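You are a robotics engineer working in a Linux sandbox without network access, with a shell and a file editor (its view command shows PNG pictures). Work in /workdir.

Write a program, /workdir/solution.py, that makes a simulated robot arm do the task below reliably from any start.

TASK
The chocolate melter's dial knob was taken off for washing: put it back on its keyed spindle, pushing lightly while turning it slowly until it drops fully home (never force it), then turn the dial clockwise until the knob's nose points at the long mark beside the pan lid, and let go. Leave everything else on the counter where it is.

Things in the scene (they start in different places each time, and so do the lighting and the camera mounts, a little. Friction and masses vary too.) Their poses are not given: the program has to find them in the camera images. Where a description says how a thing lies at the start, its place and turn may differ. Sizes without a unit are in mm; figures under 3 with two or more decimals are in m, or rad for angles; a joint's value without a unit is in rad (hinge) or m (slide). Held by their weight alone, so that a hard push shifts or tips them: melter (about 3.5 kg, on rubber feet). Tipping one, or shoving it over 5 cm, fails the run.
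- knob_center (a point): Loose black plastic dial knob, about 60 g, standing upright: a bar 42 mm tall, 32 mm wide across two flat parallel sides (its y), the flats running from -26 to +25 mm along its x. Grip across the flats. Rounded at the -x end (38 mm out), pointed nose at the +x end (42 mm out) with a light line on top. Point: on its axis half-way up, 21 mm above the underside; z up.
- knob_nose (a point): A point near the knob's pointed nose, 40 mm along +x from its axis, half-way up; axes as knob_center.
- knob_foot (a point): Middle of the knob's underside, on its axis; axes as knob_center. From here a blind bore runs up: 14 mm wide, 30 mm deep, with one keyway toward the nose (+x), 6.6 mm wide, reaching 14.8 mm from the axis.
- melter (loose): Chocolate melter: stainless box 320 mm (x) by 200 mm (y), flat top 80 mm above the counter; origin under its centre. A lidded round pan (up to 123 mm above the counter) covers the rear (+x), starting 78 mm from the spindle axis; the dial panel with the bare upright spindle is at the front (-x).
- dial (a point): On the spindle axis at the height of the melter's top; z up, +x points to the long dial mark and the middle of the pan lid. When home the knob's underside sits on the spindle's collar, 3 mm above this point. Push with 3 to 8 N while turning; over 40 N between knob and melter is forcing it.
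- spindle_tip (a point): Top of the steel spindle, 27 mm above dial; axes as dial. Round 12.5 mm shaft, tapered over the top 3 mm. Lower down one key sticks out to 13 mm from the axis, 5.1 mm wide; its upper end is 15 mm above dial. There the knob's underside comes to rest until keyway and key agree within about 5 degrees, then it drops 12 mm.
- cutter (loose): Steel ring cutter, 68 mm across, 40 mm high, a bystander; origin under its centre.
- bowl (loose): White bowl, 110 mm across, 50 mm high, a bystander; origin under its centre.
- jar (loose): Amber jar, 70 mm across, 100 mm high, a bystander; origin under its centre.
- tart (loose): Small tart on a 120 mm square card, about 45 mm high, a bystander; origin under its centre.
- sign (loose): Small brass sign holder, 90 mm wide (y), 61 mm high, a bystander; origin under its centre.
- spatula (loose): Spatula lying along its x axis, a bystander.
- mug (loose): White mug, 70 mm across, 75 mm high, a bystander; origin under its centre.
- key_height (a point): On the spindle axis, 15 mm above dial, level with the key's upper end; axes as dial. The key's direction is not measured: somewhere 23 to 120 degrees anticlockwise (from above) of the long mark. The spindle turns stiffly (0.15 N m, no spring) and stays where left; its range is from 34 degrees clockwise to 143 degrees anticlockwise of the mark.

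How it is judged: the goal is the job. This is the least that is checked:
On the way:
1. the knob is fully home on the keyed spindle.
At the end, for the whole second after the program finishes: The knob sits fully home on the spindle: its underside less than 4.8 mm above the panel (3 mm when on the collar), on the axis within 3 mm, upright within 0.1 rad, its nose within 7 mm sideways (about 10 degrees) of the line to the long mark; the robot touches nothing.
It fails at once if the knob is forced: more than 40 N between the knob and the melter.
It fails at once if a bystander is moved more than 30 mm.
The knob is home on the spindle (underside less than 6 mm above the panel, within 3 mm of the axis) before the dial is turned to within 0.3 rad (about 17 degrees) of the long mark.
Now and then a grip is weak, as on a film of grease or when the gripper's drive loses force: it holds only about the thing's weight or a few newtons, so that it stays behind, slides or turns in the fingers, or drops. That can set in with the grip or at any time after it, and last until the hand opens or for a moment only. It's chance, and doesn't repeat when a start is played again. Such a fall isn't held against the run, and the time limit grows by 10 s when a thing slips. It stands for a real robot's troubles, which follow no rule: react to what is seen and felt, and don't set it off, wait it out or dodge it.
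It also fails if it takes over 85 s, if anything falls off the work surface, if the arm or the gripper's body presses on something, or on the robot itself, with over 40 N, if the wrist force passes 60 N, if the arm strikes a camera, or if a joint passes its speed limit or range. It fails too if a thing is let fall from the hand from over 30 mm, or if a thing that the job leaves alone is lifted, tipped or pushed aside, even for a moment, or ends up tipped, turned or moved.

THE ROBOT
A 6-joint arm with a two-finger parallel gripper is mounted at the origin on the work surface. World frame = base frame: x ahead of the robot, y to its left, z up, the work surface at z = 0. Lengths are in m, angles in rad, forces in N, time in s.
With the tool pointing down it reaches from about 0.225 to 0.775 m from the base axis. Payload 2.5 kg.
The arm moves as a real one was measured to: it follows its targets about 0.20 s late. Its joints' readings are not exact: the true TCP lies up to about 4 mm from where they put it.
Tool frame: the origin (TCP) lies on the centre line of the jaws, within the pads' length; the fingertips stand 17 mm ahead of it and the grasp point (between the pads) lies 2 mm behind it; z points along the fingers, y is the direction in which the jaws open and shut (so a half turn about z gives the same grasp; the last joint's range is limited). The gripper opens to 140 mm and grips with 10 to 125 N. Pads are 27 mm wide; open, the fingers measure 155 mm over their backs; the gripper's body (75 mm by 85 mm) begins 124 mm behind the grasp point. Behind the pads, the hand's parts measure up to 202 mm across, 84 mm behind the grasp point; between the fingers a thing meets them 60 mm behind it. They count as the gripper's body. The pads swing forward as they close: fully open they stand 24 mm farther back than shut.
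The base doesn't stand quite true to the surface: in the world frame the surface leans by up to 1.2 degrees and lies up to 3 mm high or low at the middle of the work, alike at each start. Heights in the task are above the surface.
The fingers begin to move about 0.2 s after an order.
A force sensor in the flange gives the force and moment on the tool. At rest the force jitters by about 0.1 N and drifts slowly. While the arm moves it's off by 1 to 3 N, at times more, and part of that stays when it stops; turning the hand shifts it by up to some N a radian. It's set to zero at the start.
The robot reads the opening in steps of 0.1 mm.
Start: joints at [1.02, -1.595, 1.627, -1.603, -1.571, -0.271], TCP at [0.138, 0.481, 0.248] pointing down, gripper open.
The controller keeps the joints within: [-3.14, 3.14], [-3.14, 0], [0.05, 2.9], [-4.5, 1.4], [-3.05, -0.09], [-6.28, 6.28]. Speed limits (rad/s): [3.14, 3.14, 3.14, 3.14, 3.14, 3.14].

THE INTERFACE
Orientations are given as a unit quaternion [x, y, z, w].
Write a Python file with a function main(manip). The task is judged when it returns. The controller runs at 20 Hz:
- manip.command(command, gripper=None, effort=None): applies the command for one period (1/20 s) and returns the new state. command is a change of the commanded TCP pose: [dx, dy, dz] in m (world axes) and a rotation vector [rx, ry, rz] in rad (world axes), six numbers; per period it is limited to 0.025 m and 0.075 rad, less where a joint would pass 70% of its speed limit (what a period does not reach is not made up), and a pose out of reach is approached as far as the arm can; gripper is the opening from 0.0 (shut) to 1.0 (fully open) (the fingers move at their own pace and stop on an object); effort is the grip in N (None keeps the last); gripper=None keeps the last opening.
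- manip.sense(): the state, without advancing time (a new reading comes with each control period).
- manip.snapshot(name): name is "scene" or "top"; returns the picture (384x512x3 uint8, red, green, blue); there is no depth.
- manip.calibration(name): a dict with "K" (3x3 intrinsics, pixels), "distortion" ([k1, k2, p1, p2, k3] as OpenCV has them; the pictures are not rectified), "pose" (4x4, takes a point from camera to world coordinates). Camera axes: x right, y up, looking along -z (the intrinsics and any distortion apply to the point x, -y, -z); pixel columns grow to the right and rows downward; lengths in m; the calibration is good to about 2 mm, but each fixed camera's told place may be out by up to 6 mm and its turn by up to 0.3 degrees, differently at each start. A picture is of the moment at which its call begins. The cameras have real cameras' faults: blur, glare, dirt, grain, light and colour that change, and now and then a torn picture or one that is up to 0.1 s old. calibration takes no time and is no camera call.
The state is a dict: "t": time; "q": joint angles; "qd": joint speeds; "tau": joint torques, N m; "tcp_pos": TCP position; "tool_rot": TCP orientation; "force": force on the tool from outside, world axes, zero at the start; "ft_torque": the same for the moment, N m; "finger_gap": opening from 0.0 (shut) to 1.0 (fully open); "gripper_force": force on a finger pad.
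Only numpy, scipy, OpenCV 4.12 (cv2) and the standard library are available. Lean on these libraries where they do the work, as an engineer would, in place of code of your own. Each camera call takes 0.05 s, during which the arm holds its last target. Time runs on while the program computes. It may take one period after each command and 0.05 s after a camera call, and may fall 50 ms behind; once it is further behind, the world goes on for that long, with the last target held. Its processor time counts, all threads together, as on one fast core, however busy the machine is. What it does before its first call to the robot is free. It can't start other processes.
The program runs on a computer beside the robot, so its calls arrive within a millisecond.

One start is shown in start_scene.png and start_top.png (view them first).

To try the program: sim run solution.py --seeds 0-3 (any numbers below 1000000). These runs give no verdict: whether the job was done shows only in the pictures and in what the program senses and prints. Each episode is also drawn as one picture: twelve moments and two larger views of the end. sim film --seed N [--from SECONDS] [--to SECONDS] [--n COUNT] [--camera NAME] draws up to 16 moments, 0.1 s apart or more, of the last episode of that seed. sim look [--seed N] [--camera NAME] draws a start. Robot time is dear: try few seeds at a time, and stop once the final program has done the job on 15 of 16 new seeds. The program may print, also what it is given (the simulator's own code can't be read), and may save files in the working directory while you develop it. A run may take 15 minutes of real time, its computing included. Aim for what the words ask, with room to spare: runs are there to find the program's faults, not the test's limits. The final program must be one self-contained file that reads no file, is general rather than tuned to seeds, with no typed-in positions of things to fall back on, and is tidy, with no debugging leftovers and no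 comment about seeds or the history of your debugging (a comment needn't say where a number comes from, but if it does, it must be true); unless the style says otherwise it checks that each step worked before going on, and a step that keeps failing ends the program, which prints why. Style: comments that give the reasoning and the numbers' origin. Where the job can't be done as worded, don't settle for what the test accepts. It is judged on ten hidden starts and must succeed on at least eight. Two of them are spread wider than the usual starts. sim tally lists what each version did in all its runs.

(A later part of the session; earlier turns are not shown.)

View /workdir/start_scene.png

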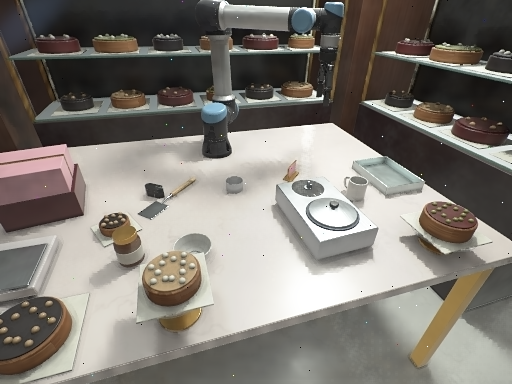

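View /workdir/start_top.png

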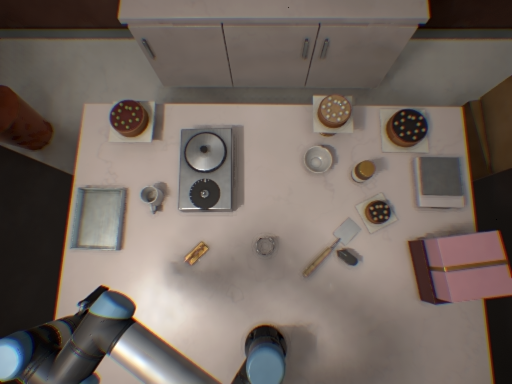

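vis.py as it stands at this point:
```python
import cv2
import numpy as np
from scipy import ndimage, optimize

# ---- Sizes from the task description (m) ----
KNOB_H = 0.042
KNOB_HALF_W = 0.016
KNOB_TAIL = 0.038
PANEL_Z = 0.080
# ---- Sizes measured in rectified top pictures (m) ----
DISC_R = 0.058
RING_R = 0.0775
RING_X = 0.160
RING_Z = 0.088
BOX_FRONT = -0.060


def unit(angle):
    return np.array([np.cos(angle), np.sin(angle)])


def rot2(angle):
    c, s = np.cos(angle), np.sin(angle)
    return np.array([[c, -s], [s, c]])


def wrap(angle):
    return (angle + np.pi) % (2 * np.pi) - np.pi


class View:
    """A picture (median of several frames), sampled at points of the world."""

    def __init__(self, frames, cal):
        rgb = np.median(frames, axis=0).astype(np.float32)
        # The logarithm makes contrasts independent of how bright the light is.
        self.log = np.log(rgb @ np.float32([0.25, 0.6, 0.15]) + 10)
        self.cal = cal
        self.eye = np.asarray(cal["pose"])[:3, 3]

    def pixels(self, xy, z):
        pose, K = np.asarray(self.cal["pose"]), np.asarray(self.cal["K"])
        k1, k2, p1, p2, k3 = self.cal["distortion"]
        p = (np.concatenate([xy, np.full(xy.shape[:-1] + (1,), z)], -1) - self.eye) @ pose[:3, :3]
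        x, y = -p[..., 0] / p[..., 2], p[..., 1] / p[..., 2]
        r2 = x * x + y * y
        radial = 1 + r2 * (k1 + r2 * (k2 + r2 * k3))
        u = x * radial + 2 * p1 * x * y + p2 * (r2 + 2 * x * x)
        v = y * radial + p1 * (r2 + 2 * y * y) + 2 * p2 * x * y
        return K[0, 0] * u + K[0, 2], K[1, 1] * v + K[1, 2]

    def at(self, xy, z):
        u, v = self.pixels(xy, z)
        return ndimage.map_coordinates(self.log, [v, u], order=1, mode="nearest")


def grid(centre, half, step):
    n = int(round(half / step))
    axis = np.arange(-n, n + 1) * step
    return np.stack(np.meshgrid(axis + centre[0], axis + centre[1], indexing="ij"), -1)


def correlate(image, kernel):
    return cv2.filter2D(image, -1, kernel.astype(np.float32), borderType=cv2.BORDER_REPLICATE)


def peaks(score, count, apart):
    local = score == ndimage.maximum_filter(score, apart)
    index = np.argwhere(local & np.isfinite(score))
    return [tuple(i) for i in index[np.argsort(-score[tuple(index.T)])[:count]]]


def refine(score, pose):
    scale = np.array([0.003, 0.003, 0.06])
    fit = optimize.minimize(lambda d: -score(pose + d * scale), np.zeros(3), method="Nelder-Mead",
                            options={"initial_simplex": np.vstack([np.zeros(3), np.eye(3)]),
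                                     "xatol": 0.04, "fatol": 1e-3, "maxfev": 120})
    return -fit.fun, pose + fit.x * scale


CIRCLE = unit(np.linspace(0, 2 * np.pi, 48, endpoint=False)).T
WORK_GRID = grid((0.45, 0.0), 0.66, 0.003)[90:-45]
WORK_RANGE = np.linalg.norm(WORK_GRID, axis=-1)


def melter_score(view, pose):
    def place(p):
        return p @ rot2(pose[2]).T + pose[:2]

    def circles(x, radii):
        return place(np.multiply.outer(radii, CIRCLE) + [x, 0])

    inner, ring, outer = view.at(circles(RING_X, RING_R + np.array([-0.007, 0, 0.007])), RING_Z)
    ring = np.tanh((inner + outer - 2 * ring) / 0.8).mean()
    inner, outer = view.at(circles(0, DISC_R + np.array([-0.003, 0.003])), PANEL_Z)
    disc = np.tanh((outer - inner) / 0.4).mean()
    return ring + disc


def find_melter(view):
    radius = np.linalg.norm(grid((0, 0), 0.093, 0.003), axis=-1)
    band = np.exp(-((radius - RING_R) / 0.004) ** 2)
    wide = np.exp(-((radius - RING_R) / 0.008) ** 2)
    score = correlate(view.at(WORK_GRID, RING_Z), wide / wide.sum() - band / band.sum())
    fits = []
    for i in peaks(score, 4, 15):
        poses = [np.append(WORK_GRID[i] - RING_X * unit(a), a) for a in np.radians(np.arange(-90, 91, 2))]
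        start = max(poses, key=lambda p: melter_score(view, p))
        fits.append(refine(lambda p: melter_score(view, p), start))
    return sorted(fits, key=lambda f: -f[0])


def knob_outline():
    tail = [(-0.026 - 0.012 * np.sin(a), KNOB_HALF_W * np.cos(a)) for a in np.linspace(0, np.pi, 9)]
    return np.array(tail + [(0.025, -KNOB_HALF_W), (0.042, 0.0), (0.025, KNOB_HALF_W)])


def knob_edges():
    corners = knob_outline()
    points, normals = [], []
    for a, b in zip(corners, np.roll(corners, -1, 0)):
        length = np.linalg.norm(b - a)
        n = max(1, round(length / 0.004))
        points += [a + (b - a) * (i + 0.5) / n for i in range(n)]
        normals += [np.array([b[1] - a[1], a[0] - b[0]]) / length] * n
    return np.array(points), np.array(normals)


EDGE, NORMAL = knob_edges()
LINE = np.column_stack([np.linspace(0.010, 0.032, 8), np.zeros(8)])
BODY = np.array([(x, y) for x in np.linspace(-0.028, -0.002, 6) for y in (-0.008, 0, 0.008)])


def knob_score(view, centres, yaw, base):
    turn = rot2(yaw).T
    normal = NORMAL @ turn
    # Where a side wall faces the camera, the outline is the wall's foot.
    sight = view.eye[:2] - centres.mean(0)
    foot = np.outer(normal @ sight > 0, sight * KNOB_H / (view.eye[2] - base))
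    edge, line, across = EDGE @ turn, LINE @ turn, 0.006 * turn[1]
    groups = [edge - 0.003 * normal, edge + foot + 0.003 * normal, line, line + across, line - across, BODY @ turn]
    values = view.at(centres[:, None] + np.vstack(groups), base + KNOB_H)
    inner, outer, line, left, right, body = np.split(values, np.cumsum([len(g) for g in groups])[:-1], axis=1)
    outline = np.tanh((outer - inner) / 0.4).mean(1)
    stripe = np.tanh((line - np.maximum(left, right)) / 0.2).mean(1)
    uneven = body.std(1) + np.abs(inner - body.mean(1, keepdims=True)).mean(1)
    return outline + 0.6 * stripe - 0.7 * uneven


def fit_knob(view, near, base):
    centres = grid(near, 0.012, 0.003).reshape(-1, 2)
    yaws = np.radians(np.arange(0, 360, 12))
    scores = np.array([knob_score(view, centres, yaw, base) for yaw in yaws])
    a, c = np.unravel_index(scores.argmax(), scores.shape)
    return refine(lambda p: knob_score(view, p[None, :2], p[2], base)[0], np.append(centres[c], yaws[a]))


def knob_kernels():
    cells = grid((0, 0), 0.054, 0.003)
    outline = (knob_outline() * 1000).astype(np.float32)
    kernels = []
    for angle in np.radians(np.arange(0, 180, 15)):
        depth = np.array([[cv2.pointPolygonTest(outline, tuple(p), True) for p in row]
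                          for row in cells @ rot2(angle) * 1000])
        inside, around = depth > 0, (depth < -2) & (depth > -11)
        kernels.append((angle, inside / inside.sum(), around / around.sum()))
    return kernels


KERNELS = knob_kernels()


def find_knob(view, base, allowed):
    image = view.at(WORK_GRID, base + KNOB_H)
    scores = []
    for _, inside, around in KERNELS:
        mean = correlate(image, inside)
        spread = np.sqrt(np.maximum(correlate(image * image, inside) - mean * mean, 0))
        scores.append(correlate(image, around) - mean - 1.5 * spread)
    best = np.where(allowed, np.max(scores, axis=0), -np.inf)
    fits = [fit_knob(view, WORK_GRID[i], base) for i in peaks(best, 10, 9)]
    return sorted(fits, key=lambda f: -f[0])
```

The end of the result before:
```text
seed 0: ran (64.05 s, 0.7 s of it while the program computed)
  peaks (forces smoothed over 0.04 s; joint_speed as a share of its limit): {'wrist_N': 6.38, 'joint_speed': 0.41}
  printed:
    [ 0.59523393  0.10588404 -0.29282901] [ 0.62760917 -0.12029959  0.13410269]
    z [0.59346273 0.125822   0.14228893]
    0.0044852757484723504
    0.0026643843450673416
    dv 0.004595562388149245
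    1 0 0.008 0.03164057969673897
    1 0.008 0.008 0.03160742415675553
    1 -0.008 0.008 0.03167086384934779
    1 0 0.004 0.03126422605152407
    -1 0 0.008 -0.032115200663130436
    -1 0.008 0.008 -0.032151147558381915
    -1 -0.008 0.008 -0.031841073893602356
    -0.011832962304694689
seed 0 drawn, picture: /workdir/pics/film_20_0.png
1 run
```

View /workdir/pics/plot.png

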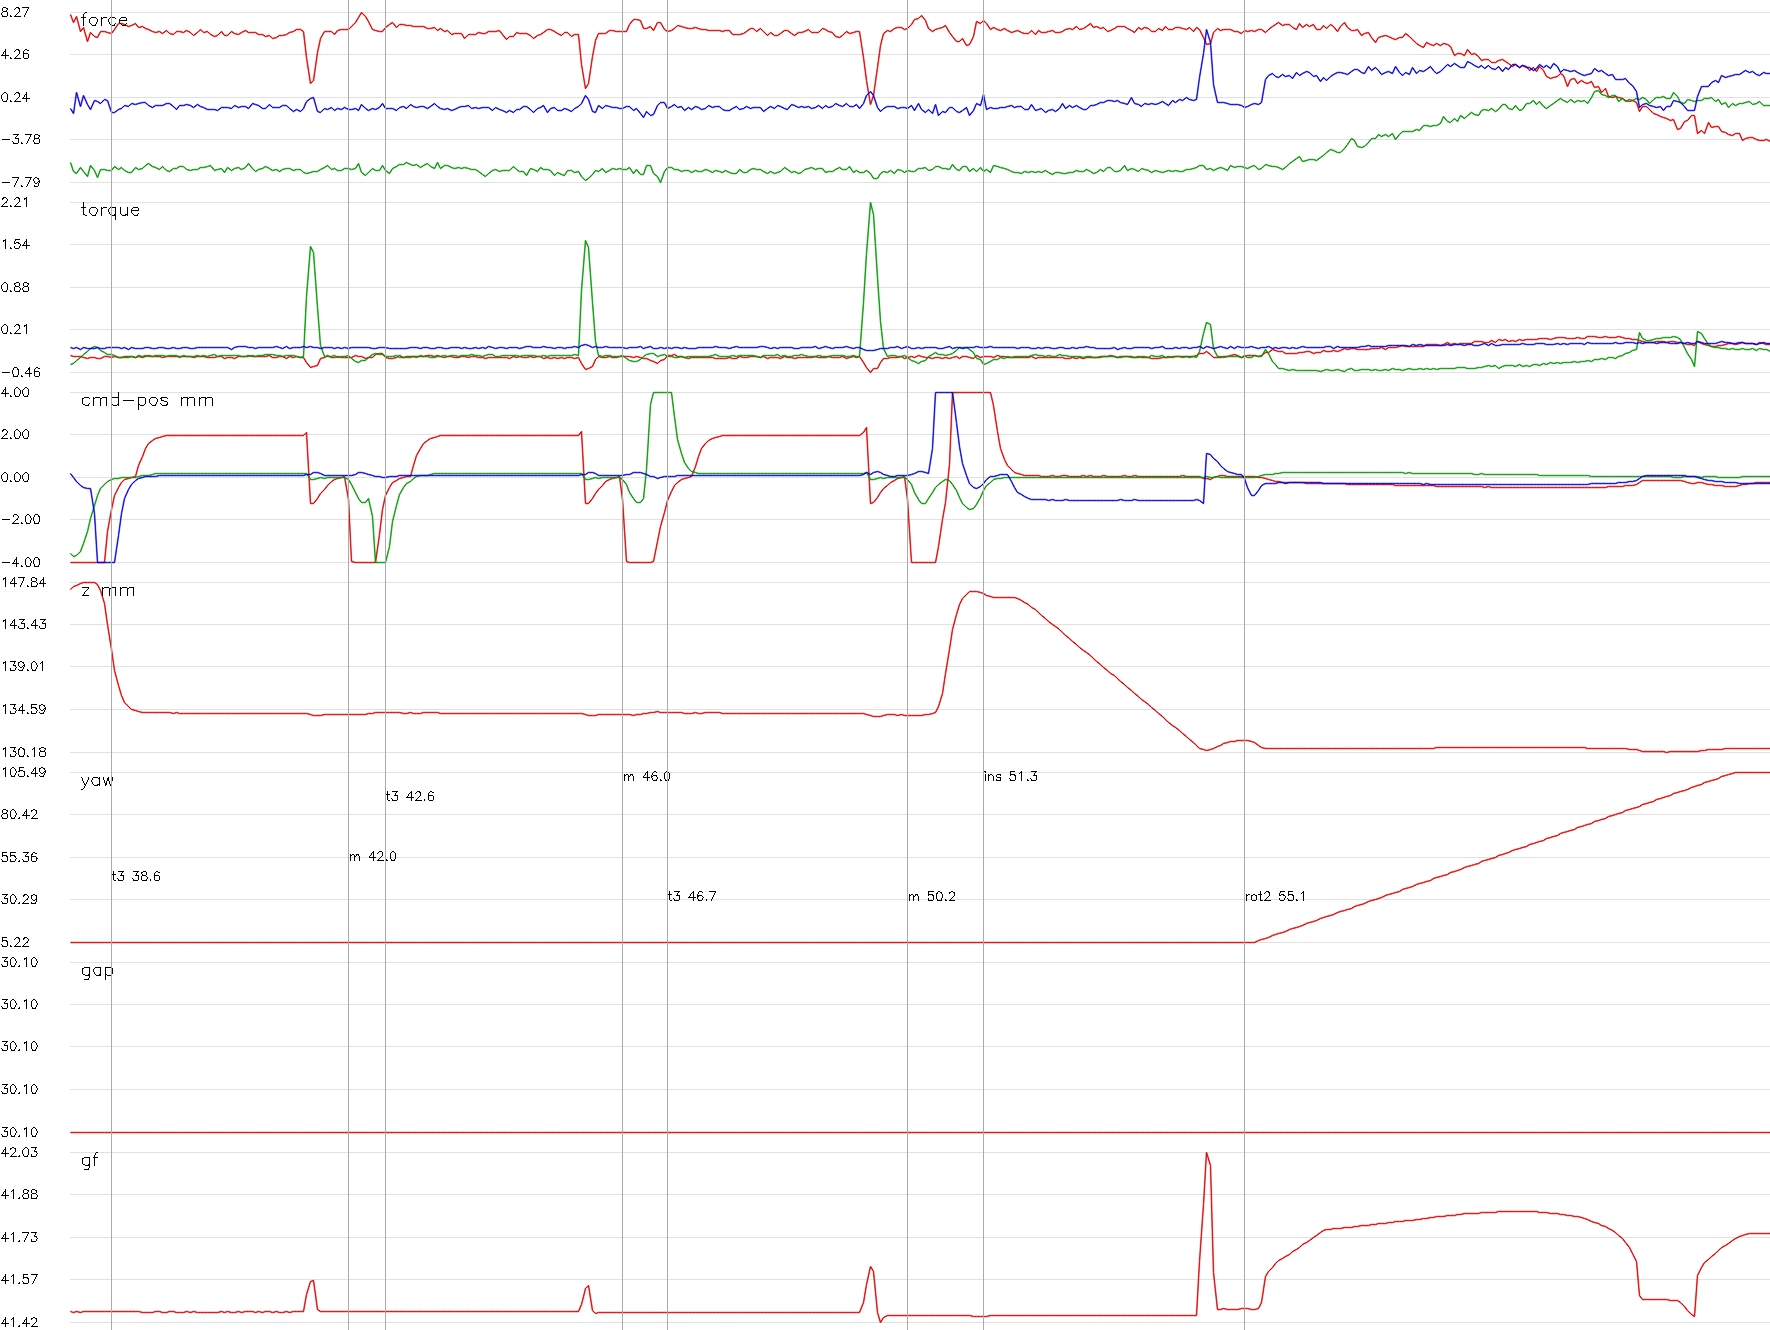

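```bash
cd /workdir; cat > solution.py <<'E'
"""Put the melter's knob back on its keyed spindle and turn it to the long mark.

The top camera finds the knob and the dial, but only to about 10 mm, while the bore
has 0.75 mm of play. So the held knob itself serves as a probe: it is stood on the
panel (height) and touched against the spindle three times (two coordinates of the
spindle, and where the bore sits between the fingers). Then it is lowered onto the
key, turned under a light push until it drops home, and turned to the mark.

Units are m, rad, N and s. "Dial angles" run anticlockwise from the long mark.
"""
import cv2
import numpy as np
from scipy import ndimage, optimize
from scipy.spatial.transform import Rotation

# ---- From the task description ----
DT = 0.05
FULL_OPENING = 0.140
FINGERTIP = 0.017            # ahead of the TCP
KNOB_H = 0.042
KNOB_HALF_W = 0.016
SHAFT_R = 0.00625
PANEL_Z = 0.080              # above the counter
TIP_H, KEY_H, HOME_H = 0.027, 0.015, 0.003   # spindle tip, key and collar above the panel
DIAL_TORQUE = 0.15

# ---- Measured in rectified top pictures ----
DISC_R = 0.058               # black scale round the spindle
RING_R = 0.0775              # dark rim of the lid ...
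RING_X = 0.160               # ... its middle, from the spindle ...
RING_Z = 0.088               # ... and roughly its height above the counter
BOX_X = 0.100                # middle of the melter, from the spindle

# ---- Measured by touch ----
KNOB_HEEL = 0.026            # low down the spindle meets a square end, where the flats stop
LEVER = 0.35                 # moment at the sensor per newton of side force on the knob
STIFFNESS = 8000.0           # N/m of arm and grip against the spindle

# ---- Choices ----
GRIP_FORCE = 40.0
OPENING = 0.062              # 15 mm each side for camera error, yet slim beside neighbours
GRIP_H = FINGERTIP + 0.016   # TCP above the knob's underside: its lowest 16 mm stay free
CARRY_H = 0.125              # underside above the counter: clears the spindle (107 mm)
PROBE_H = 0.019              # underside above the panel: over the key, under the taper
PROBE_GAP = 0.015            # side touches start this far from the expected contact
PUSH = 5.0                   # middle of the 3 to 8 N asked for
# The key lies at 23 to 120 degrees and the keyway takes it within 5. Staying above
# 20 degrees, the search cannot drag the spindle near the mark before the knob is home.
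SEARCH_HIGH, SEARCH_LOW = np.radians(123), np.radians(20)
SEARCH_RATE = np.radians(14)  # stopping takes 0.3 s, so the turn ends mid-keyway
TURN_RATE = np.radians(35)
PARK = np.array([0.20, -0.22, 0.20])   # the arm hides neither knob nor dial from here
DOWN = np.array([0.0, 0.0, -1.0])


class Failed(Exception):
    """The job cannot go on."""


class Slipped(Exception):
    """The knob is still between the fingers, but not where it was thought to be."""


class Lost(Exception):
    """The knob is not in the hand."""


def unit(angle):
    return np.array([np.cos(angle), np.sin(angle)])


def rot2(angle):
    c, s = np.cos(angle), np.sin(angle)
    return np.array([[c, -s], [s, c]])


def wrap(angle):
    return (angle + np.pi) % (2 * np.pi) - np.pi


# ---------------------------------------------------------------- seeing

class View:
    """The top camera's picture, to be sampled at points of the world."""

    def __init__(self, manip):
        # The median of five frames removes grain and a torn or stale frame.
        rgb = np.median([manip.snapshot("top") for _ in range(5)], axis=0).astype(np.float32)
        # On a log scale contrasts do not depend on how bright the light is.
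        self.log = np.log(rgb @ np.float32([0.25, 0.6, 0.15]) + 10)
        cal = manip.calibration("top")
        self.K, self.distortion = np.asarray(cal["K"]), cal["distortion"]
        self.axes, self.eye = np.asarray(cal["pose"])[:3, :3], np.asarray(cal["pose"])[:3, 3]

    def at(self, xy, z):
        """Log brightness at the points xy (..., 2) at height z."""
        # Projected here because cv2.projectPoints also builds a Jacobian for every point.
        k1, k2, p1, p2, k3 = self.distortion
        p = (xy - self.eye[:2]) @ self.axes[:2] + (z - self.eye[2]) * self.axes[2]
        x, y = -p[..., 0] / p[..., 2], p[..., 1] / p[..., 2]
        r2 = x * x + y * y
        radial = 1 + r2 * (k1 + r2 * (k2 + r2 * k3))
        u = self.K[0, 0] * (x * radial + 2 * p1 * x * y + p2 * (r2 + 2 * x * x)) + self.K[0, 2]
        v = self.K[1, 1] * (y * radial + p1 * (r2 + 2 * y * y) + 2 * p2 * x * y) + self.K[1, 2]
        return ndimage.map_coordinates(self.log, [v, u], order=1, mode="nearest")


def grid(centre, half):
    """A square of points 3 mm apart, which is about one pixel of the top camera."""
    n = round(half / 0.003)
    axis = np.arange(-n, n + 1) * 0.003
    return np.stack(np.meshgrid(axis + centre[0], axis + centre[1], indexing="ij"), -1)


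def correlate(image, kernel):
    return cv2.filter2D(image, -1, kernel.astype(np.float32), borderType=cv2.BORDER_REPLICATE)


def peaks(score, count):
    """Indices of the highest local maxima."""
    index = np.argwhere((score == ndimage.maximum_filter(score, 9)) & np.isfinite(score))
    return [tuple(i) for i in index[np.argsort(-score[tuple(index.T)])[:count]]]


def refine(score, pose):
    """Climb from pose (x, y, yaw) to the best score nearby; returns (score, pose)."""
    scale = np.array([0.003, 0.003, 0.06])
    fit = optimize.minimize(lambda d: -score(pose + d * scale), np.zeros(3), method="Nelder-Mead",
                            options={"initial_simplex": np.vstack([np.zeros(3), np.eye(3)]),
                                     "xatol": 0.04, "fatol": 1e-3, "maxfev": 120})
    return -fit.fun, pose + fit.x * scale


WORK = grid((0.45, 0.0), 0.66)[90:-45]   # x 0.06 to 0.98, y -0.66 to 0.66
CIRCLE = unit(np.linspace(0, 2 * np.pi, 48, endpoint=False)).T


def dial_score(view, pose):
    """How well the lid's rim and the scale's edge match a dial at pose: up to 1 each."""
    def circles(x, radii):
        return (np.multiply.outer(radii, CIRCLE) + [x, 0]) @ rot2(pose[2]).T + pose[:2]

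    # tanh keeps a few strong edges (glints, shadows) from outvoting the rest.
    inner, rim, outer = view.at(circles(RING_X, RING_R + np.array([-0.007, 0, 0.007])), RING_Z)
    disc, panel = view.at(circles(0, DISC_R + np.array([-0.003, 0.003])), PANEL_Z)
    return np.tanh((inner + outer - 2 * rim) / 0.8).mean() + np.tanh((panel - disc) / 0.4).mean()


def find_dial(view):
    """(score, [x, y, direction of the long mark]). Starts from the rim, as glare can hide the scale."""
    radius = np.linalg.norm(grid((0, 0), 0.093), axis=-1)
    narrow, wide = (np.exp(-((radius - RING_R) / width) ** 2) for width in (0.004, 0.008))
    rims = correlate(view.at(WORK, RING_Z), wide / wide.sum() - narrow / narrow.sum())
    fits = []
    for i in peaks(rims, 3):
        poses = [np.append(WORK[i] - RING_X * unit(a), a) for a in np.radians(np.arange(-180, 180, 2))]
        fits.append(refine(lambda p: dial_score(view, p), max(poses, key=lambda p: dial_score(view, p))))
    return max(fits, key=lambda fit: fit[0])


def edge_samples(corners):
    """Points about 4 mm apart on an anticlockwise polygon, and their outward normals."""
    points, normals = [], []
    for a, b in zip(corners, np.roll(corners, -1, 0)):
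        length = np.linalg.norm(b - a)
        n = max(1, round(length / 0.004))
        points += [a + (b - a) * (i + 0.5) / n for i in range(n)]
        normals += [np.array([b[1] - a[1], a[0] - b[0]]) / length] * n
    return np.array(points), np.array(normals)


def blob_kernels(corners):
    """Averaging masks for a polygon's inside and for a band round it, every 15 degrees."""
    outline = (corners * 1000).astype(np.float32)
    kernels = []
    for angle in np.radians(np.arange(0, 180, 15)):
        cells = grid((0, 0), 0.054) @ rot2(angle) * 1000
        depth = np.array([[cv2.pointPolygonTest(outline, tuple(p), True) for p in row] for row in cells])
        inside, around = depth > 0, (depth < -2) & (depth > -11)
        kernels.append((inside / inside.sum(), around / around.sum()))
    return kernels


# The knob from above: outline, the light line, and the plain part of its top.
OUTLINE = np.array([(-0.026 - 0.012 * np.sin(a), KNOB_HALF_W * np.cos(a)) for a in np.linspace(0, np.pi, 9)]
                   + [(0.025, -KNOB_HALF_W), (0.042, 0.0), (0.025, KNOB_HALF_W)])
EDGE, NORMAL = edge_samples(OUTLINE)
LINE = np.column_stack([np.linspace(0.010, 0.032, 8), np.zeros(8)])
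BODY = np.array([(x, y) for x in np.linspace(-0.028, -0.002, 6) for y in (-0.008, 0, 0.008)])
KERNELS = blob_kernels(OUTLINE)


def knob_score(view, centres, yaw, base):
    """How well an upright knob standing at height base matches, for each of the centres."""
    turn = rot2(yaw).T
    edge, normal, line, across = EDGE @ turn, NORMAL @ turn, LINE @ turn, 0.006 * turn[1]
    # Where a side wall faces the camera, the dark patch ends at the wall's foot.
    sight = view.eye[:2] - centres.mean(0)
    foot = np.outer(normal @ sight > 0, sight * KNOB_H / (view.eye[2] - base))
    groups = [edge - 0.003 * normal, edge + foot + 0.003 * normal, line, line + across, line - across, BODY @ turn]
    values = view.at(centres[:, None] + np.vstack(groups), base + KNOB_H)
    inner, outer, line, left, right, body = np.split(values, np.cumsum([len(g) for g in groups])[:-1], axis=1)
    outline = np.tanh((outer - inner) / 0.4).mean(1)
    stripe = np.tanh((line - np.maximum(left, right)) / 0.2).mean(1)
    uneven = body.std(1) + np.abs(inner - body.mean(1, keepdims=True)).mean(1)
    return outline + 0.6 * stripe - 0.7 * uneven


def fit_knob(view, near, base, within=0.012):
    """The best (score, [x, y, direction of the nose]) close to a point."""
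    centres = grid(near, within).reshape(-1, 2)
    yaws = np.radians(np.arange(0, 360, 12))
    scores = np.array([knob_score(view, centres, yaw, base) for yaw in yaws])
    a, c = np.unravel_index(scores.argmax(), scores.shape)
    return refine(lambda p: knob_score(view, p[None, :2], p[2], base)[0], np.append(centres[c], yaws[a]))


def find_knob(view, base, allowed):
    """Fit the knob to the ten most knob-like dark patches in the allowed part of WORK."""
    image = view.at(WORK, base + KNOB_H)
    darkness = np.full(image.shape, -np.inf)
    for inside, around in KERNELS:
        mean = correlate(image, inside)
        spread = np.sqrt(np.maximum(correlate(image * image, inside) - mean * mean, 0))
        darkness = np.maximum(darkness, correlate(image, around) - mean - 1.5 * spread)
    fits = [fit_knob(view, WORK[i], base) for i in peaks(np.where(allowed, darkness, -np.inf), 10)]
    return max(fits, key=lambda fit: fit[0])


def over_melter(xy, dial, margin=0.0):
    local = np.abs((xy - dial[:2]) @ rot2(dial[2]) - [BOX_X, 0])
    return (local[..., 0] < 0.160 + margin) & (local[..., 1] < 0.100 + margin)


# ---------------------------------------------------------------- moving and feeling

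class Arm:
    """Moves the downward-pointing tool, and watches the grip in every period."""

    def __init__(self, manip):
        self.manip = manip
        self.state = manip.sense()
        self.pos = self.tcp          # commanded position and yaw
        self.yaw = self.tool_yaw
        self.held_gap = None         # the finger gap while the knob is held

    @property
    def tcp(self):
        return np.array(self.state["tcp_pos"])

    @property
    def tool_yaw(self):
        x_axis = Rotation.from_quat(self.state["tool_rot"]).apply([1, 0, 0])
        return np.arctan2(x_axis[1], x_axis[0])

    @property
    def gap(self):
        return self.state["finger_gap"] * FULL_OPENING

    @property
    def load(self):
        """Force on the knob (x, y, z) and moment about z, with the sensor's offset still in.

        Side forces are read from the moments, which the long lever makes far less noisy.
        """
        mx, my, mz = self.state["ft_torque"]
        return np.array([-my / LEVER, mx / LEVER, self.state["force"][2], mz])

    def step(self, pos=None, yaw=None, **gripper):
        pos = self.pos if pos is None else np.array(pos)
        yaw = self.yaw if yaw is None else yaw
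        self.state = self.manip.command([*(pos - self.pos), 0, 0, yaw - self.yaw], **gripper)
        self.pos, self.yaw = pos, yaw
        if self.held_gap is not None and self.gap < self.held_gap - 0.008:
            self.held_gap = None
            raise Lost("the knob left the fingers")

    def rest(self, seconds):
        """Hold still; returns the mean load of the last 0.2 s."""
        loads = []
        for _ in range(round(seconds / DT)):
            self.step()
            loads.append(self.load)
        return np.mean(loads[-4:], axis=0)

    def nearest_yaw(self, yaw, period):
        """The equivalent yaw that needs least turning and leaves the last joint room for the dial."""
        options = yaw + period * np.arange(-4, 5)
        options = options[(options > -3.6) & (options < 3.9)]
        return options[np.abs(options - self.yaw).argmin()]

    def move(self, xy=None, z=None, yaw=None, speed=0.4):
        """A straight move in free space, eased in and out; what is not given stays."""
        start, start_yaw = self.pos, self.yaw
        goal = np.append(start[:2] if xy is None else xy, start[2] if z is None else z)
        turn = 0.0 if yaw is None else yaw - start_yaw
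        length = np.linalg.norm(goal - start)
        # The last joint turns with the tool and against the base. The controller drops
        # what exceeds 2.2 rad/s there, or 1.5 rad/s of the tool, so stay below both.
        radius = np.linalg.norm(np.linspace(start[:2], goal[:2], 9), axis=1).min()
        swing = np.linalg.norm(goal[:2] - start[:2]) / radius
        seconds = np.pi / 2 * max(length / speed, abs(turn) / 1.4, (swing + abs(turn)) / 2.0)
        seconds = max(seconds, 2.0 * np.sqrt(length), 0.2)   # at most about 1.2 m/s^2
        for s in (1 - np.cos(np.linspace(0, np.pi, int(np.ceil(seconds / DT)) + 1)[1:])) / 2:
            self.step(start + s * (goal - start), start_yaw + s * turn)

    def travel(self, xy, z, yaw):
        """A long move, repeated from where the arm stopped if the controller cut it short."""
        for _ in range(3):
            self.move(xy, z, yaw)
            self.rest(0.45)
            yaw_error = wrap(self.tool_yaw - self.yaw)
            if np.linalg.norm(self.tcp - self.pos) < 0.002 and abs(yaw_error) < 0.015:
                return
            self.rest(0.4)
            self.pos, self.yaw = self.tcp, self.yaw + wrap(self.tool_yaw - self.yaw)
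        raise Failed(f"the arm cannot reach {np.round(xy, 3)}")

    def touch(self, direction, distance, speed, threshold):
        """Advance until something resists, then ease off.

        Returns where contact began and the peak force, or (None, 0) if nothing was met.
        """
        start, readings = self.pos, []
        for i in range(int(distance / (speed * DT)) + 5):   # the last periods let the arm catch up
            readings.append(-self.load[:3] @ direction)
            self.step(start + direction * min(distance, (i + 1) * speed * DT))
            # The offset wanders while the arm moves, so it is taken from the last second.
            zero = np.median(readings[-20:])
            force = -self.load[:3] @ direction - zero
            if force > threshold:
                break
        else:
            return None, 0.0
        contact, peak = self.tcp - direction * force / STIFFNESS, force
        back = self.pos + direction * ((contact - self.pos) @ direction - 0.001)
        for _ in range(5):
            self.step(back)
            peak = max(peak, -self.load[:3] @ direction - zero)
        return contact, peak

    def lower(self, z, speed=0.02):
        """Go down to z slowly enough to stop on an obstacle; says whether the way was free."""
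        return self.touch(DOWN, self.pos[2] - z, speed, 4.0)[0] is None

    def open(self):
        self.held_gap = None
        self.step(gripper=OPENING / FULL_OPENING)
        self.rest(0.45)

    def grip(self):
        """Close on the knob; the gap tells whether the pads lie on its flats."""
        self.step(gripper=0.0, effort=GRIP_FORCE)
        self.rest(0.65)
        if abs(self.gap - 2 * KNOB_HALF_W) > 0.004:
            raise Lost(f"the fingers closed to {self.gap * 1000:.0f} mm, not on the knob's flats")
        self.held_gap = self.gap

    def check_grip(self):
        if self.state["gripper_force"] < GRIP_FORCE / 2 or abs(self.gap - self.held_gap) > 0.001:
            raise Slipped("the grip gave way")


# ---------------------------------------------------------------- the job

class Job:
    def __init__(self, manip):
        self.manip = manip
        self.arm = Arm(manip)
        self.dial = None        # x, y and direction of the long mark, as the camera sees them
        self.twist = 0.0        # tool yaw minus the direction of the knob's nose
        self.panel = None       # TCP height at which the held knob stands on the panel
        self.spindle = None     # x, y of the spindle's axis, as felt
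        self.ahead = 0.0        # how far the TCP is from the bore, toward the nose
        self.zeros = []         # unloaded readings at the low and the high dial angle

    def say(self, text):
        print(f"{self.arm.state['t']:5.1f} s  {text}")

    @property
    def angle(self):
        """The commanded dial angle of the held knob's nose."""
        return self.arm.yaw - self.twist - self.dial[2]

    def yaw_at(self, angle):
        return self.dial[2] + angle + self.twist

    # ---- fetching the knob

    def look_for_dial(self):
        for _ in range(3):
            view = View(self.manip)
            score, self.dial = find_dial(view)
            if score > 0.8:   # in sample pictures the melter scored over 1.2, other things under 0.6
                return view
        raise Failed("the melter cannot be seen")

    def look_for_knob(self, view, lost_at):
        """The knob's pose and the height it stands at. lost_at is where it left the hand, if it did."""
        reach = np.linalg.norm(WORK, axis=-1)
        allowed = (reach > 0.225) & (reach < 0.775) & ~over_melter(WORK, self.dial, 0.01)
        # The dark gripper, seen along the camera's line of sight, must not pass for the knob.
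        for height in self.arm.pos[2] + np.array([0.0, 0.1, 0.2, 0.3]):
            image = view.eye[:2] + (self.arm.pos[:2] - view.eye[:2]) * view.eye[2] / (view.eye[2] - height)
            allowed &= np.linalg.norm(WORK - image, axis=-1) > 0.11
        for _ in range(3):
            score, pose = find_knob(view, 0.0, allowed)
            if score > 0.85:   # in sample pictures the knob scored over 1.0, other things under 0.8
                return pose, 0.0
            if lost_at is not None and over_melter(lost_at, self.dial, 0.02):
                score, pose = fit_knob(view, lost_at, PANEL_Z, within=0.045)
                if score > 0.5:   # little of the outline shows against the black scale
                    return pose, PANEL_Z
            view = View(self.manip)
        raise Failed("no upright knob can be seen")

    def pick(self, knob, base):
        arm = self.arm
        yaw = arm.nearest_yaw(knob[2], np.pi)
        self.twist = yaw - knob[2]
        # On the melter a finger may come down over the spindle, so there the grip is a high one.
        height = base + (FINGERTIP + TIP_H + 0.005 if base else GRIP_H)
        arm.step(gripper=OPENING / FULL_OPENING)
        arm.travel(knob[:2], CARRY_H + GRIP_H, yaw)
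        arm.move(z=base + KNOB_H + FINGERTIP + 0.008)
        arm.rest(0.3)
        if not arm.lower(height, 0.025):
            raise Lost("a finger met something on the way down to the knob")
        arm.grip()
        arm.move(z=CARRY_H + height - base)
        self.say("knob lifted")

    def park(self):
        self.arm.open()
        self.arm.move(z=PARK[2])
        self.arm.move(PARK[:2])
        self.arm.rest(0.2)

    # ---- finding the spindle by touch

    def stand_on_panel(self, regrip):
        """Stand the knob beside the spindle, which gives the panel's height.

        If it has moved in the fingers, letting go here stands it upright for a new grip.
        """
        arm = self.arm
        angle = SEARCH_HIGH - np.pi / 2
        yaw = arm.nearest_yaw(self.yaw_at(angle), 2 * np.pi)
        self.twist = yaw - self.dial[2] - angle
        expected = PANEL_Z + GRIP_H
        arm.move(z=max(arm.pos[2], CARRY_H + GRIP_H))
        # 50 mm out, the near finger clears the spindle by more than the camera's error.
        arm.travel(self.dial[:2] + 0.050 * unit(self.dial[2] + angle - np.pi / 2), arm.pos[2], yaw)
        arm.move(z=expected + 0.028)   # the knob can hang at most 26 mm low in the fingers
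        arm.rest(0.3)
        contact, peak = None, 0.0
        if arm.lower(expected + 0.008):
            contact, peak = arm.touch(DOWN, 0.015, 0.007, 2.5)
        if regrip or peak < 4.0 or arm.state["gripper_force"] < GRIP_FORCE / 2:
            self.say("gripping the knob afresh on the panel")
            arm.open()
            arm.move(z=expected)
            arm.rest(0.2)
            arm.grip()
            self.panel = arm.tcp[2]
        else:
            self.panel = contact[2]

    def touch_spindle(self, side, reach, centre):
        """Touch the spindle from the direction side, with a face that is reach from the bore.

        centre is the best guess of where the TCP is with the bore on the spindle; returns
        that guess corrected along side.
        """
        arm = self.arm
        arm.move(centre + side * (reach + SHAFT_R + PROBE_GAP))
        if arm.pos[2] > self.panel + PROBE_H:
            arm.rest(0.3)
            if not arm.lower(self.panel + PROBE_H):
                raise Slipped("the knob came down on the spindle instead of beside it")
        else:
            arm.move(z=self.panel + PROBE_H)
            arm.rest(0.3)
        contact, peak = arm.touch(np.append(-side, 0), 2 * PROBE_GAP, 0.010, 1.3)
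        arm.check_grip()
        if peak < 2.5:
            raise Slipped("the knob met no firm resistance at the spindle")
        return centre + side * ((contact[:2] - centre) @ side - reach - SHAFT_R)

    def feel_for_spindle(self):
        """The fingers centre the knob across its flats, so a flat touched at two yaws, a quarter
        turn apart, gives the spindle's place. The heel then gives the bore's place in the hand."""
        arm = self.arm
        nose, left = unit(self.dial[2] + SEARCH_HIGH), unit(self.dial[2] + SEARCH_HIGH + np.pi / 2)
        over_tip = self.panel + TIP_H + 0.005
        arm.move(z=self.panel + PROBE_H - 0.001)
        spindle = self.touch_spindle(-nose, KNOB_HALF_W, self.dial[:2])
        arm.move(arm.pos[:2] - 0.003 * nose, over_tip)
        self.zeros = [arm.rest(0.35)]
        arm.move(spindle + left * (KNOB_HALF_W + SHAFT_R + PROBE_GAP), yaw=self.yaw_at(SEARCH_HIGH))
        self.spindle = self.touch_spindle(left, KNOB_HALF_W, spindle)
        arm.move(arm.pos[:2] + 0.003 * left, over_tip)
        centre = self.touch_spindle(nose, KNOB_HEEL, self.spindle)
        self.ahead = (centre - self.spindle) @ nose
        arm.move(arm.pos[:2] + 0.003 * nose, over_tip)
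        self.say(f"spindle felt {np.round((self.spindle - self.dial[:2]) * 1000, 1)} mm from where it was seen, "
                 f"grip {self.ahead * 1000:.1f} mm ahead of the bore")

    # ---- on the spindle

    @property
    def height(self):
        """The knob's underside above the panel, if it has not slid in the fingers."""
        return self.arm.tcp[2] - self.panel

    @property
    def load(self):
        """The load less the sensor's offset, whose moments change with the tool's yaw."""
        low, high = self.zeros
        zero = high + (low - high) * (SEARCH_HIGH - self.angle) / (np.pi / 2)
        zero[2] = high[2]
        return self.arm.load - zero

    def guide(self, turn=0.0, sink=0.0):
        """One period of turning about the spindle and sinking, yielding to side forces over 2 N."""
        side = self.load[:2]
        self.spindle = self.spindle + np.clip(0.1 * (side - np.clip(side, -2, 2)) / STIFFNESS, -1e-4, 1e-4)
        angle = self.angle + turn
        xy = self.spindle + self.ahead * unit(self.dial[2] + angle)
        self.arm.step(np.append(xy, self.arm.pos[2] - sink), self.yaw_at(angle))
        self.arm.check_grip()
        if np.linalg.norm(self.load[:3]) > 20 or abs(self.load[3]) > 5 * DIAL_TORQUE:
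            raise Slipped("the knob binds on the spindle")

    def push(self, turn=0.0):
        """One period of holding the push; a higher gain would ring with the arm's 0.2 s lag."""
        self.guide(turn, 0.12 * (PUSH - self.load[2]) / STIFFNESS)

    def sink(self):
        """Lower the knob at 6 mm/s until it bears the push; returns its height then."""
        while True:
            while self.load[2] < 2.5:
                self.guide(sink=0.006 * DT)
                self.check_depth()
            # The target runs 1 mm ahead of the arm: take it back to what gives the push.
            self.guide(sink=self.arm.pos[2] - self.arm.tcp[2] + (PUSH - self.load[2]) / STIFFNESS)
            before = self.height
            for _ in range(8):
                self.push()
            self.check_depth()
            if self.load[2] > PUSH - 1.5 and before - self.height < 0.0004:
                return self.height

    def check_depth(self):
        if self.height < HOME_H - 0.0025:
            raise Slipped("the hand went on down past the collar's height")

    def put_on_spindle(self):
        arm = self.arm
        arm.move(self.spindle + self.ahead * unit(self.dial[2] + self.angle), self.panel + TIP_H + 0.003)
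        self.zeros.append(arm.rest(0.5))
        height = self.sink()
        if height > KEY_H + 0.003:
            raise Slipped(f"the knob stopped {height * 1000:.0f} mm above the panel, short of the key")
        self.say(f"knob on the spindle, {height * 1000:.1f} mm above the panel")

    def turn_to(self, angle, rate):
        while abs(angle - self.angle) > 1e-6:
            self.guide(np.clip(angle - self.angle, -rate * DT, rate * DT))

    def find_keyway(self):
        """Turn under the push until the knob has dropped home."""
        # A sweep that ended at the low end without a find is followed by one the other way.
        goal = SEARCH_LOW if self.angle > SEARCH_LOW + 0.02 else SEARCH_HIGH + 0.1
        way = np.sign(goal - self.angle)
        level = self.height
        while level > HOME_H + 0.0018:
            torques = [0.0] * 4
            while self.load[2] > 2.0 and self.height > level - 0.0006:
                if way * (goal - self.angle) <= 0:
                    self.arm.rest(0.3)
                    if self.load[2] > 2.0:
                        raise Slipped("no keyway was found")
                    break
                self.push(way * SEARCH_RATE * DT)
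                torques.append(-way * self.load[3])
                if min(torques[-4:]) > 0.6 * DIAL_TORQUE:
                    # The spindle is being turned, so the key is in. Let go, the knob falls home.
                    self.turn_to(self.angle - way * np.radians(8), TURN_RATE)
                    self.regrip(HOME_H)
                    break
            level = self.sink()
            if HOME_H + 0.0018 < level < KEY_H - 0.003:
                raise Slipped(f"the knob stopped {level * 1000:.0f} mm above the panel, short of home")
        self.say(f"knob home at {np.degrees(self.angle):.0f} degrees, {level * 1000:.1f} mm above the panel")

    def turn_to_mark(self):
        """Turn to the mark; says whether the spindle's stiffness was felt on the way."""
        torques = []
        while self.angle > 1e-6:
            self.guide(-min(self.angle, TURN_RATE * DT))
            torques.append(self.load[3])
        for _ in range(8):
            self.guide()
            torques.append(self.load[3])
        return np.median(torques[-10:-3]) > 0.5 * DIAL_TORQUE

    def regrip(self, level):
        """Let go, so that the knob settles on the spindle, and grip it on its axis as if at level."""
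        self.arm.open()
        self.ahead = 0.0
        self.arm.move(self.spindle, self.panel + level)
        self.zeros[1][2] = self.arm.rest(0.35)[2] - 0.6   # the knob's weight will hang on the hand
        self.arm.grip()

    # ---- the steps, with their retries

    def bring_knob(self):
        """From wherever the knob stands until it is on the spindle."""
        view, lost_at = self.look_for_dial(), None
        for _ in range(5):
            try:
                slipped = self.arm.held_gap is not None
                if not slipped:
                    self.pick(*self.look_for_knob(view, lost_at))
                self.stand_on_panel(regrip=slipped)
                self.feel_for_spindle()
                self.put_on_spindle()
                return
            except Slipped as trouble:
                self.say(trouble)
            except Lost as trouble:
                self.say(trouble)
                lost_at = self.arm.tcp[:2]
                self.park()
                view = View(self.manip)
        raise Failed("the knob could not be brought onto the spindle")

    def set_dial(self):
        """From the knob on the spindle until it is home and points at the mark."""
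        home = False
        for _ in range(5):
            try:
                if not home:
                    self.sink()
                    self.find_keyway()
                    home = True
                if self.turn_to_mark():
                    return
                home = False
                raise Slipped("the spindle did not turn with the knob")
            except Slipped as trouble:
                self.say(trouble)
                self.regrip(HOME_H if home else KEY_H)
        raise Failed("the knob could not be seated and turned")

    def run(self):
        self.bring_knob()
        self.set_dial()
        self.park()
        score, pose = fit_knob(View(self.manip), self.dial[:2], PANEL_Z + HOME_H, 0.003)
        self.say(f"done {score:.2f} {np.round((pose - self.dial)[:2] * 1000, 1)} {np.degrees(wrap(pose[2] - self.dial[2])):.1f}")


def main(manip):
    job = Job(manip)
    try:
        job.run()
    except (Failed, Lost) as reason:
        job.say(f"stopped: {reason}")
E
cat > harness.txt <<'E'

# ======== development harness ========
import pickle as _pk, sys as _sys, time as _time
_main = main
class _Spy:
    def __init__(s, m): s.m=m; s.log=[]; s.imgs=[]; s.cmd=None; s.mem={}
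    def sense(s): return s.m.sense()
    def calibration(s,n): return s.m.calibration(n)
    def snapshot(s,n):
        i=s.m.snapshot(n); s.imgs.append(i); return i
    def command(s,c,gripper=None,effort=None):
        f=_sys._getframe(1); names=[]; job=None
        while f:
            o=f.f_locals.get('self')
            if isinstance(o,Job): names.append(f.f_code.co_name); job=o
            f=f.f_back
        names=[n for n in names if n not in('guide','push')]
        c,gripper,effort=FAULT(s,job,names,c,gripper,effort)
        st=s.m.command(c,gripper=gripper,effort=effort)
        s.log.append(dict(st,cmd=job.arm.pos+c[:3],yaw=job.arm.yaw+c[5],tag=names[0],panel=job.panel))
        return st
def FAULT(s,job,names,c,g,e): return c,g,e
def main(m):
    s=_Spy(m)
    try: _main(s)
    finally:
        n='logs/r%d.pk'%(_time.time()*1000%1e8); print(n)
        _pk.dump(s.log,open(n,'wb')); _pk.dump((s.imgs,m.calibration('top')),open(n+'i','wb'))
E
cat solution.py harness.txt > dev.py; sim run dev.py --seeds 0-3
```

```text
seed 0: ran (42.96 s, 0.71 s of it while the program computed)
  peaks (forces smoothed over 0.04 s; joint_speed as a share of its limit): {'wrist_N': 13.14, 'joint_speed': 0.42}
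  printed:
      8.5 s  knob lifted
     25.0 s  spindle felt [-4.5 -3.5] mm from where it was seen, grip 5.0 mm ahead of the bore
     29.5 s  knob on the spindle, 14.8 mm above the panel
     34.6 s  knob home at 106 degrees, 3.0 mm above the panel
     41.4 s  done 0.22 [ 9.1 -4.2] 17.1
    logs/r23052990.pk
seed 1: ran (67.34 s, 0.69 s of it while the program computed)
  peaks (forces smoothed over 0.04 s; joint_speed as a share of its limit): {'wrist_N': 15.96, 'joint_speed': 0.45}
  printed:
      8.7 s  knob lifted
     14.3 s  gripping the knob afresh on the panel
     26.0 s  spindle felt [ 3.2 -9.1] mm from where it was seen, grip 15.2 mm ahead of the bore
     30.4 s  knob on the spindle, 15.5 mm above the panel
     38.6 s  knob home at 57 degrees, 3.6 mm above the panel
     40.6 s  the spindle did not turn with the knob
     46.6 s  knob home at 8 degrees, 3.2 mm above the panel
     47.2 s  the spindle did not turn with the knob
     53.9 s  knob home at 13 degrees, 3.2 mm above the panel
     54.7 s  the spindle did not turn with the knob
     57.1 s  the grip gave way
     63.5 s  knob home at 10 degrees, 3.2 mm above the panel
     64.2 s  the spindle did not turn with the knob
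     66.0 s  stopped: the knob could not be seated and turned
    logs/r23086842.pk
seed 2: ran (43.34 s, 0.69 s of it while the program computed)
  peaks (forces smoothed over 0.04 s; joint_speed as a share of its limit): {'wrist_N': 10.27, 'joint_speed': 0.42}
  printed:
      8.5 s  knob lifted
     25.2 s  spindle felt [-7.  -3.9] mm from where it was seen, grip 5.5 mm ahead of the bore
     29.2 s  knob on the spindle, 14.9 mm above the panel
     35.4 s  knob home at 85 degrees, 3.0 mm above the panel
     41.7 s  done 0.26 [ 6.9 -1.6] 10.5
    logs/r23053707.pk
seed 3: ran (46.86 s, 0.66 s of it while the program computed)
  peaks (forces smoothed over 0.04 s; joint_speed as a share of its limit): {'wrist_N': 6.94, 'joint_speed': 0.43}
  printed:
      8.5 s  knob lifted
     26.3 s  spindle felt [-0.9  0.8] mm from where it was seen, grip 2.3 mm ahead of the bore
     30.8 s  knob on the spindle, 14.9 mm above the panel
     40.5 s  knob home at 35 degrees, 3.1 mm above the panel
     45.3 s  done 0.19 [-5.3  4.7] -7.4
    logs/r23056408.pk
seed 0 drawn, picture: /workdir/pics/film_24_0.png
seed 1 drawn, picture: /workdir/pics/film_24_1.png
seed 2 drawn, picture: /workdir/pics/film_24_2.png
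seed 3 drawn, picture: /workdir/pics/film_24_3.png
4 run
```

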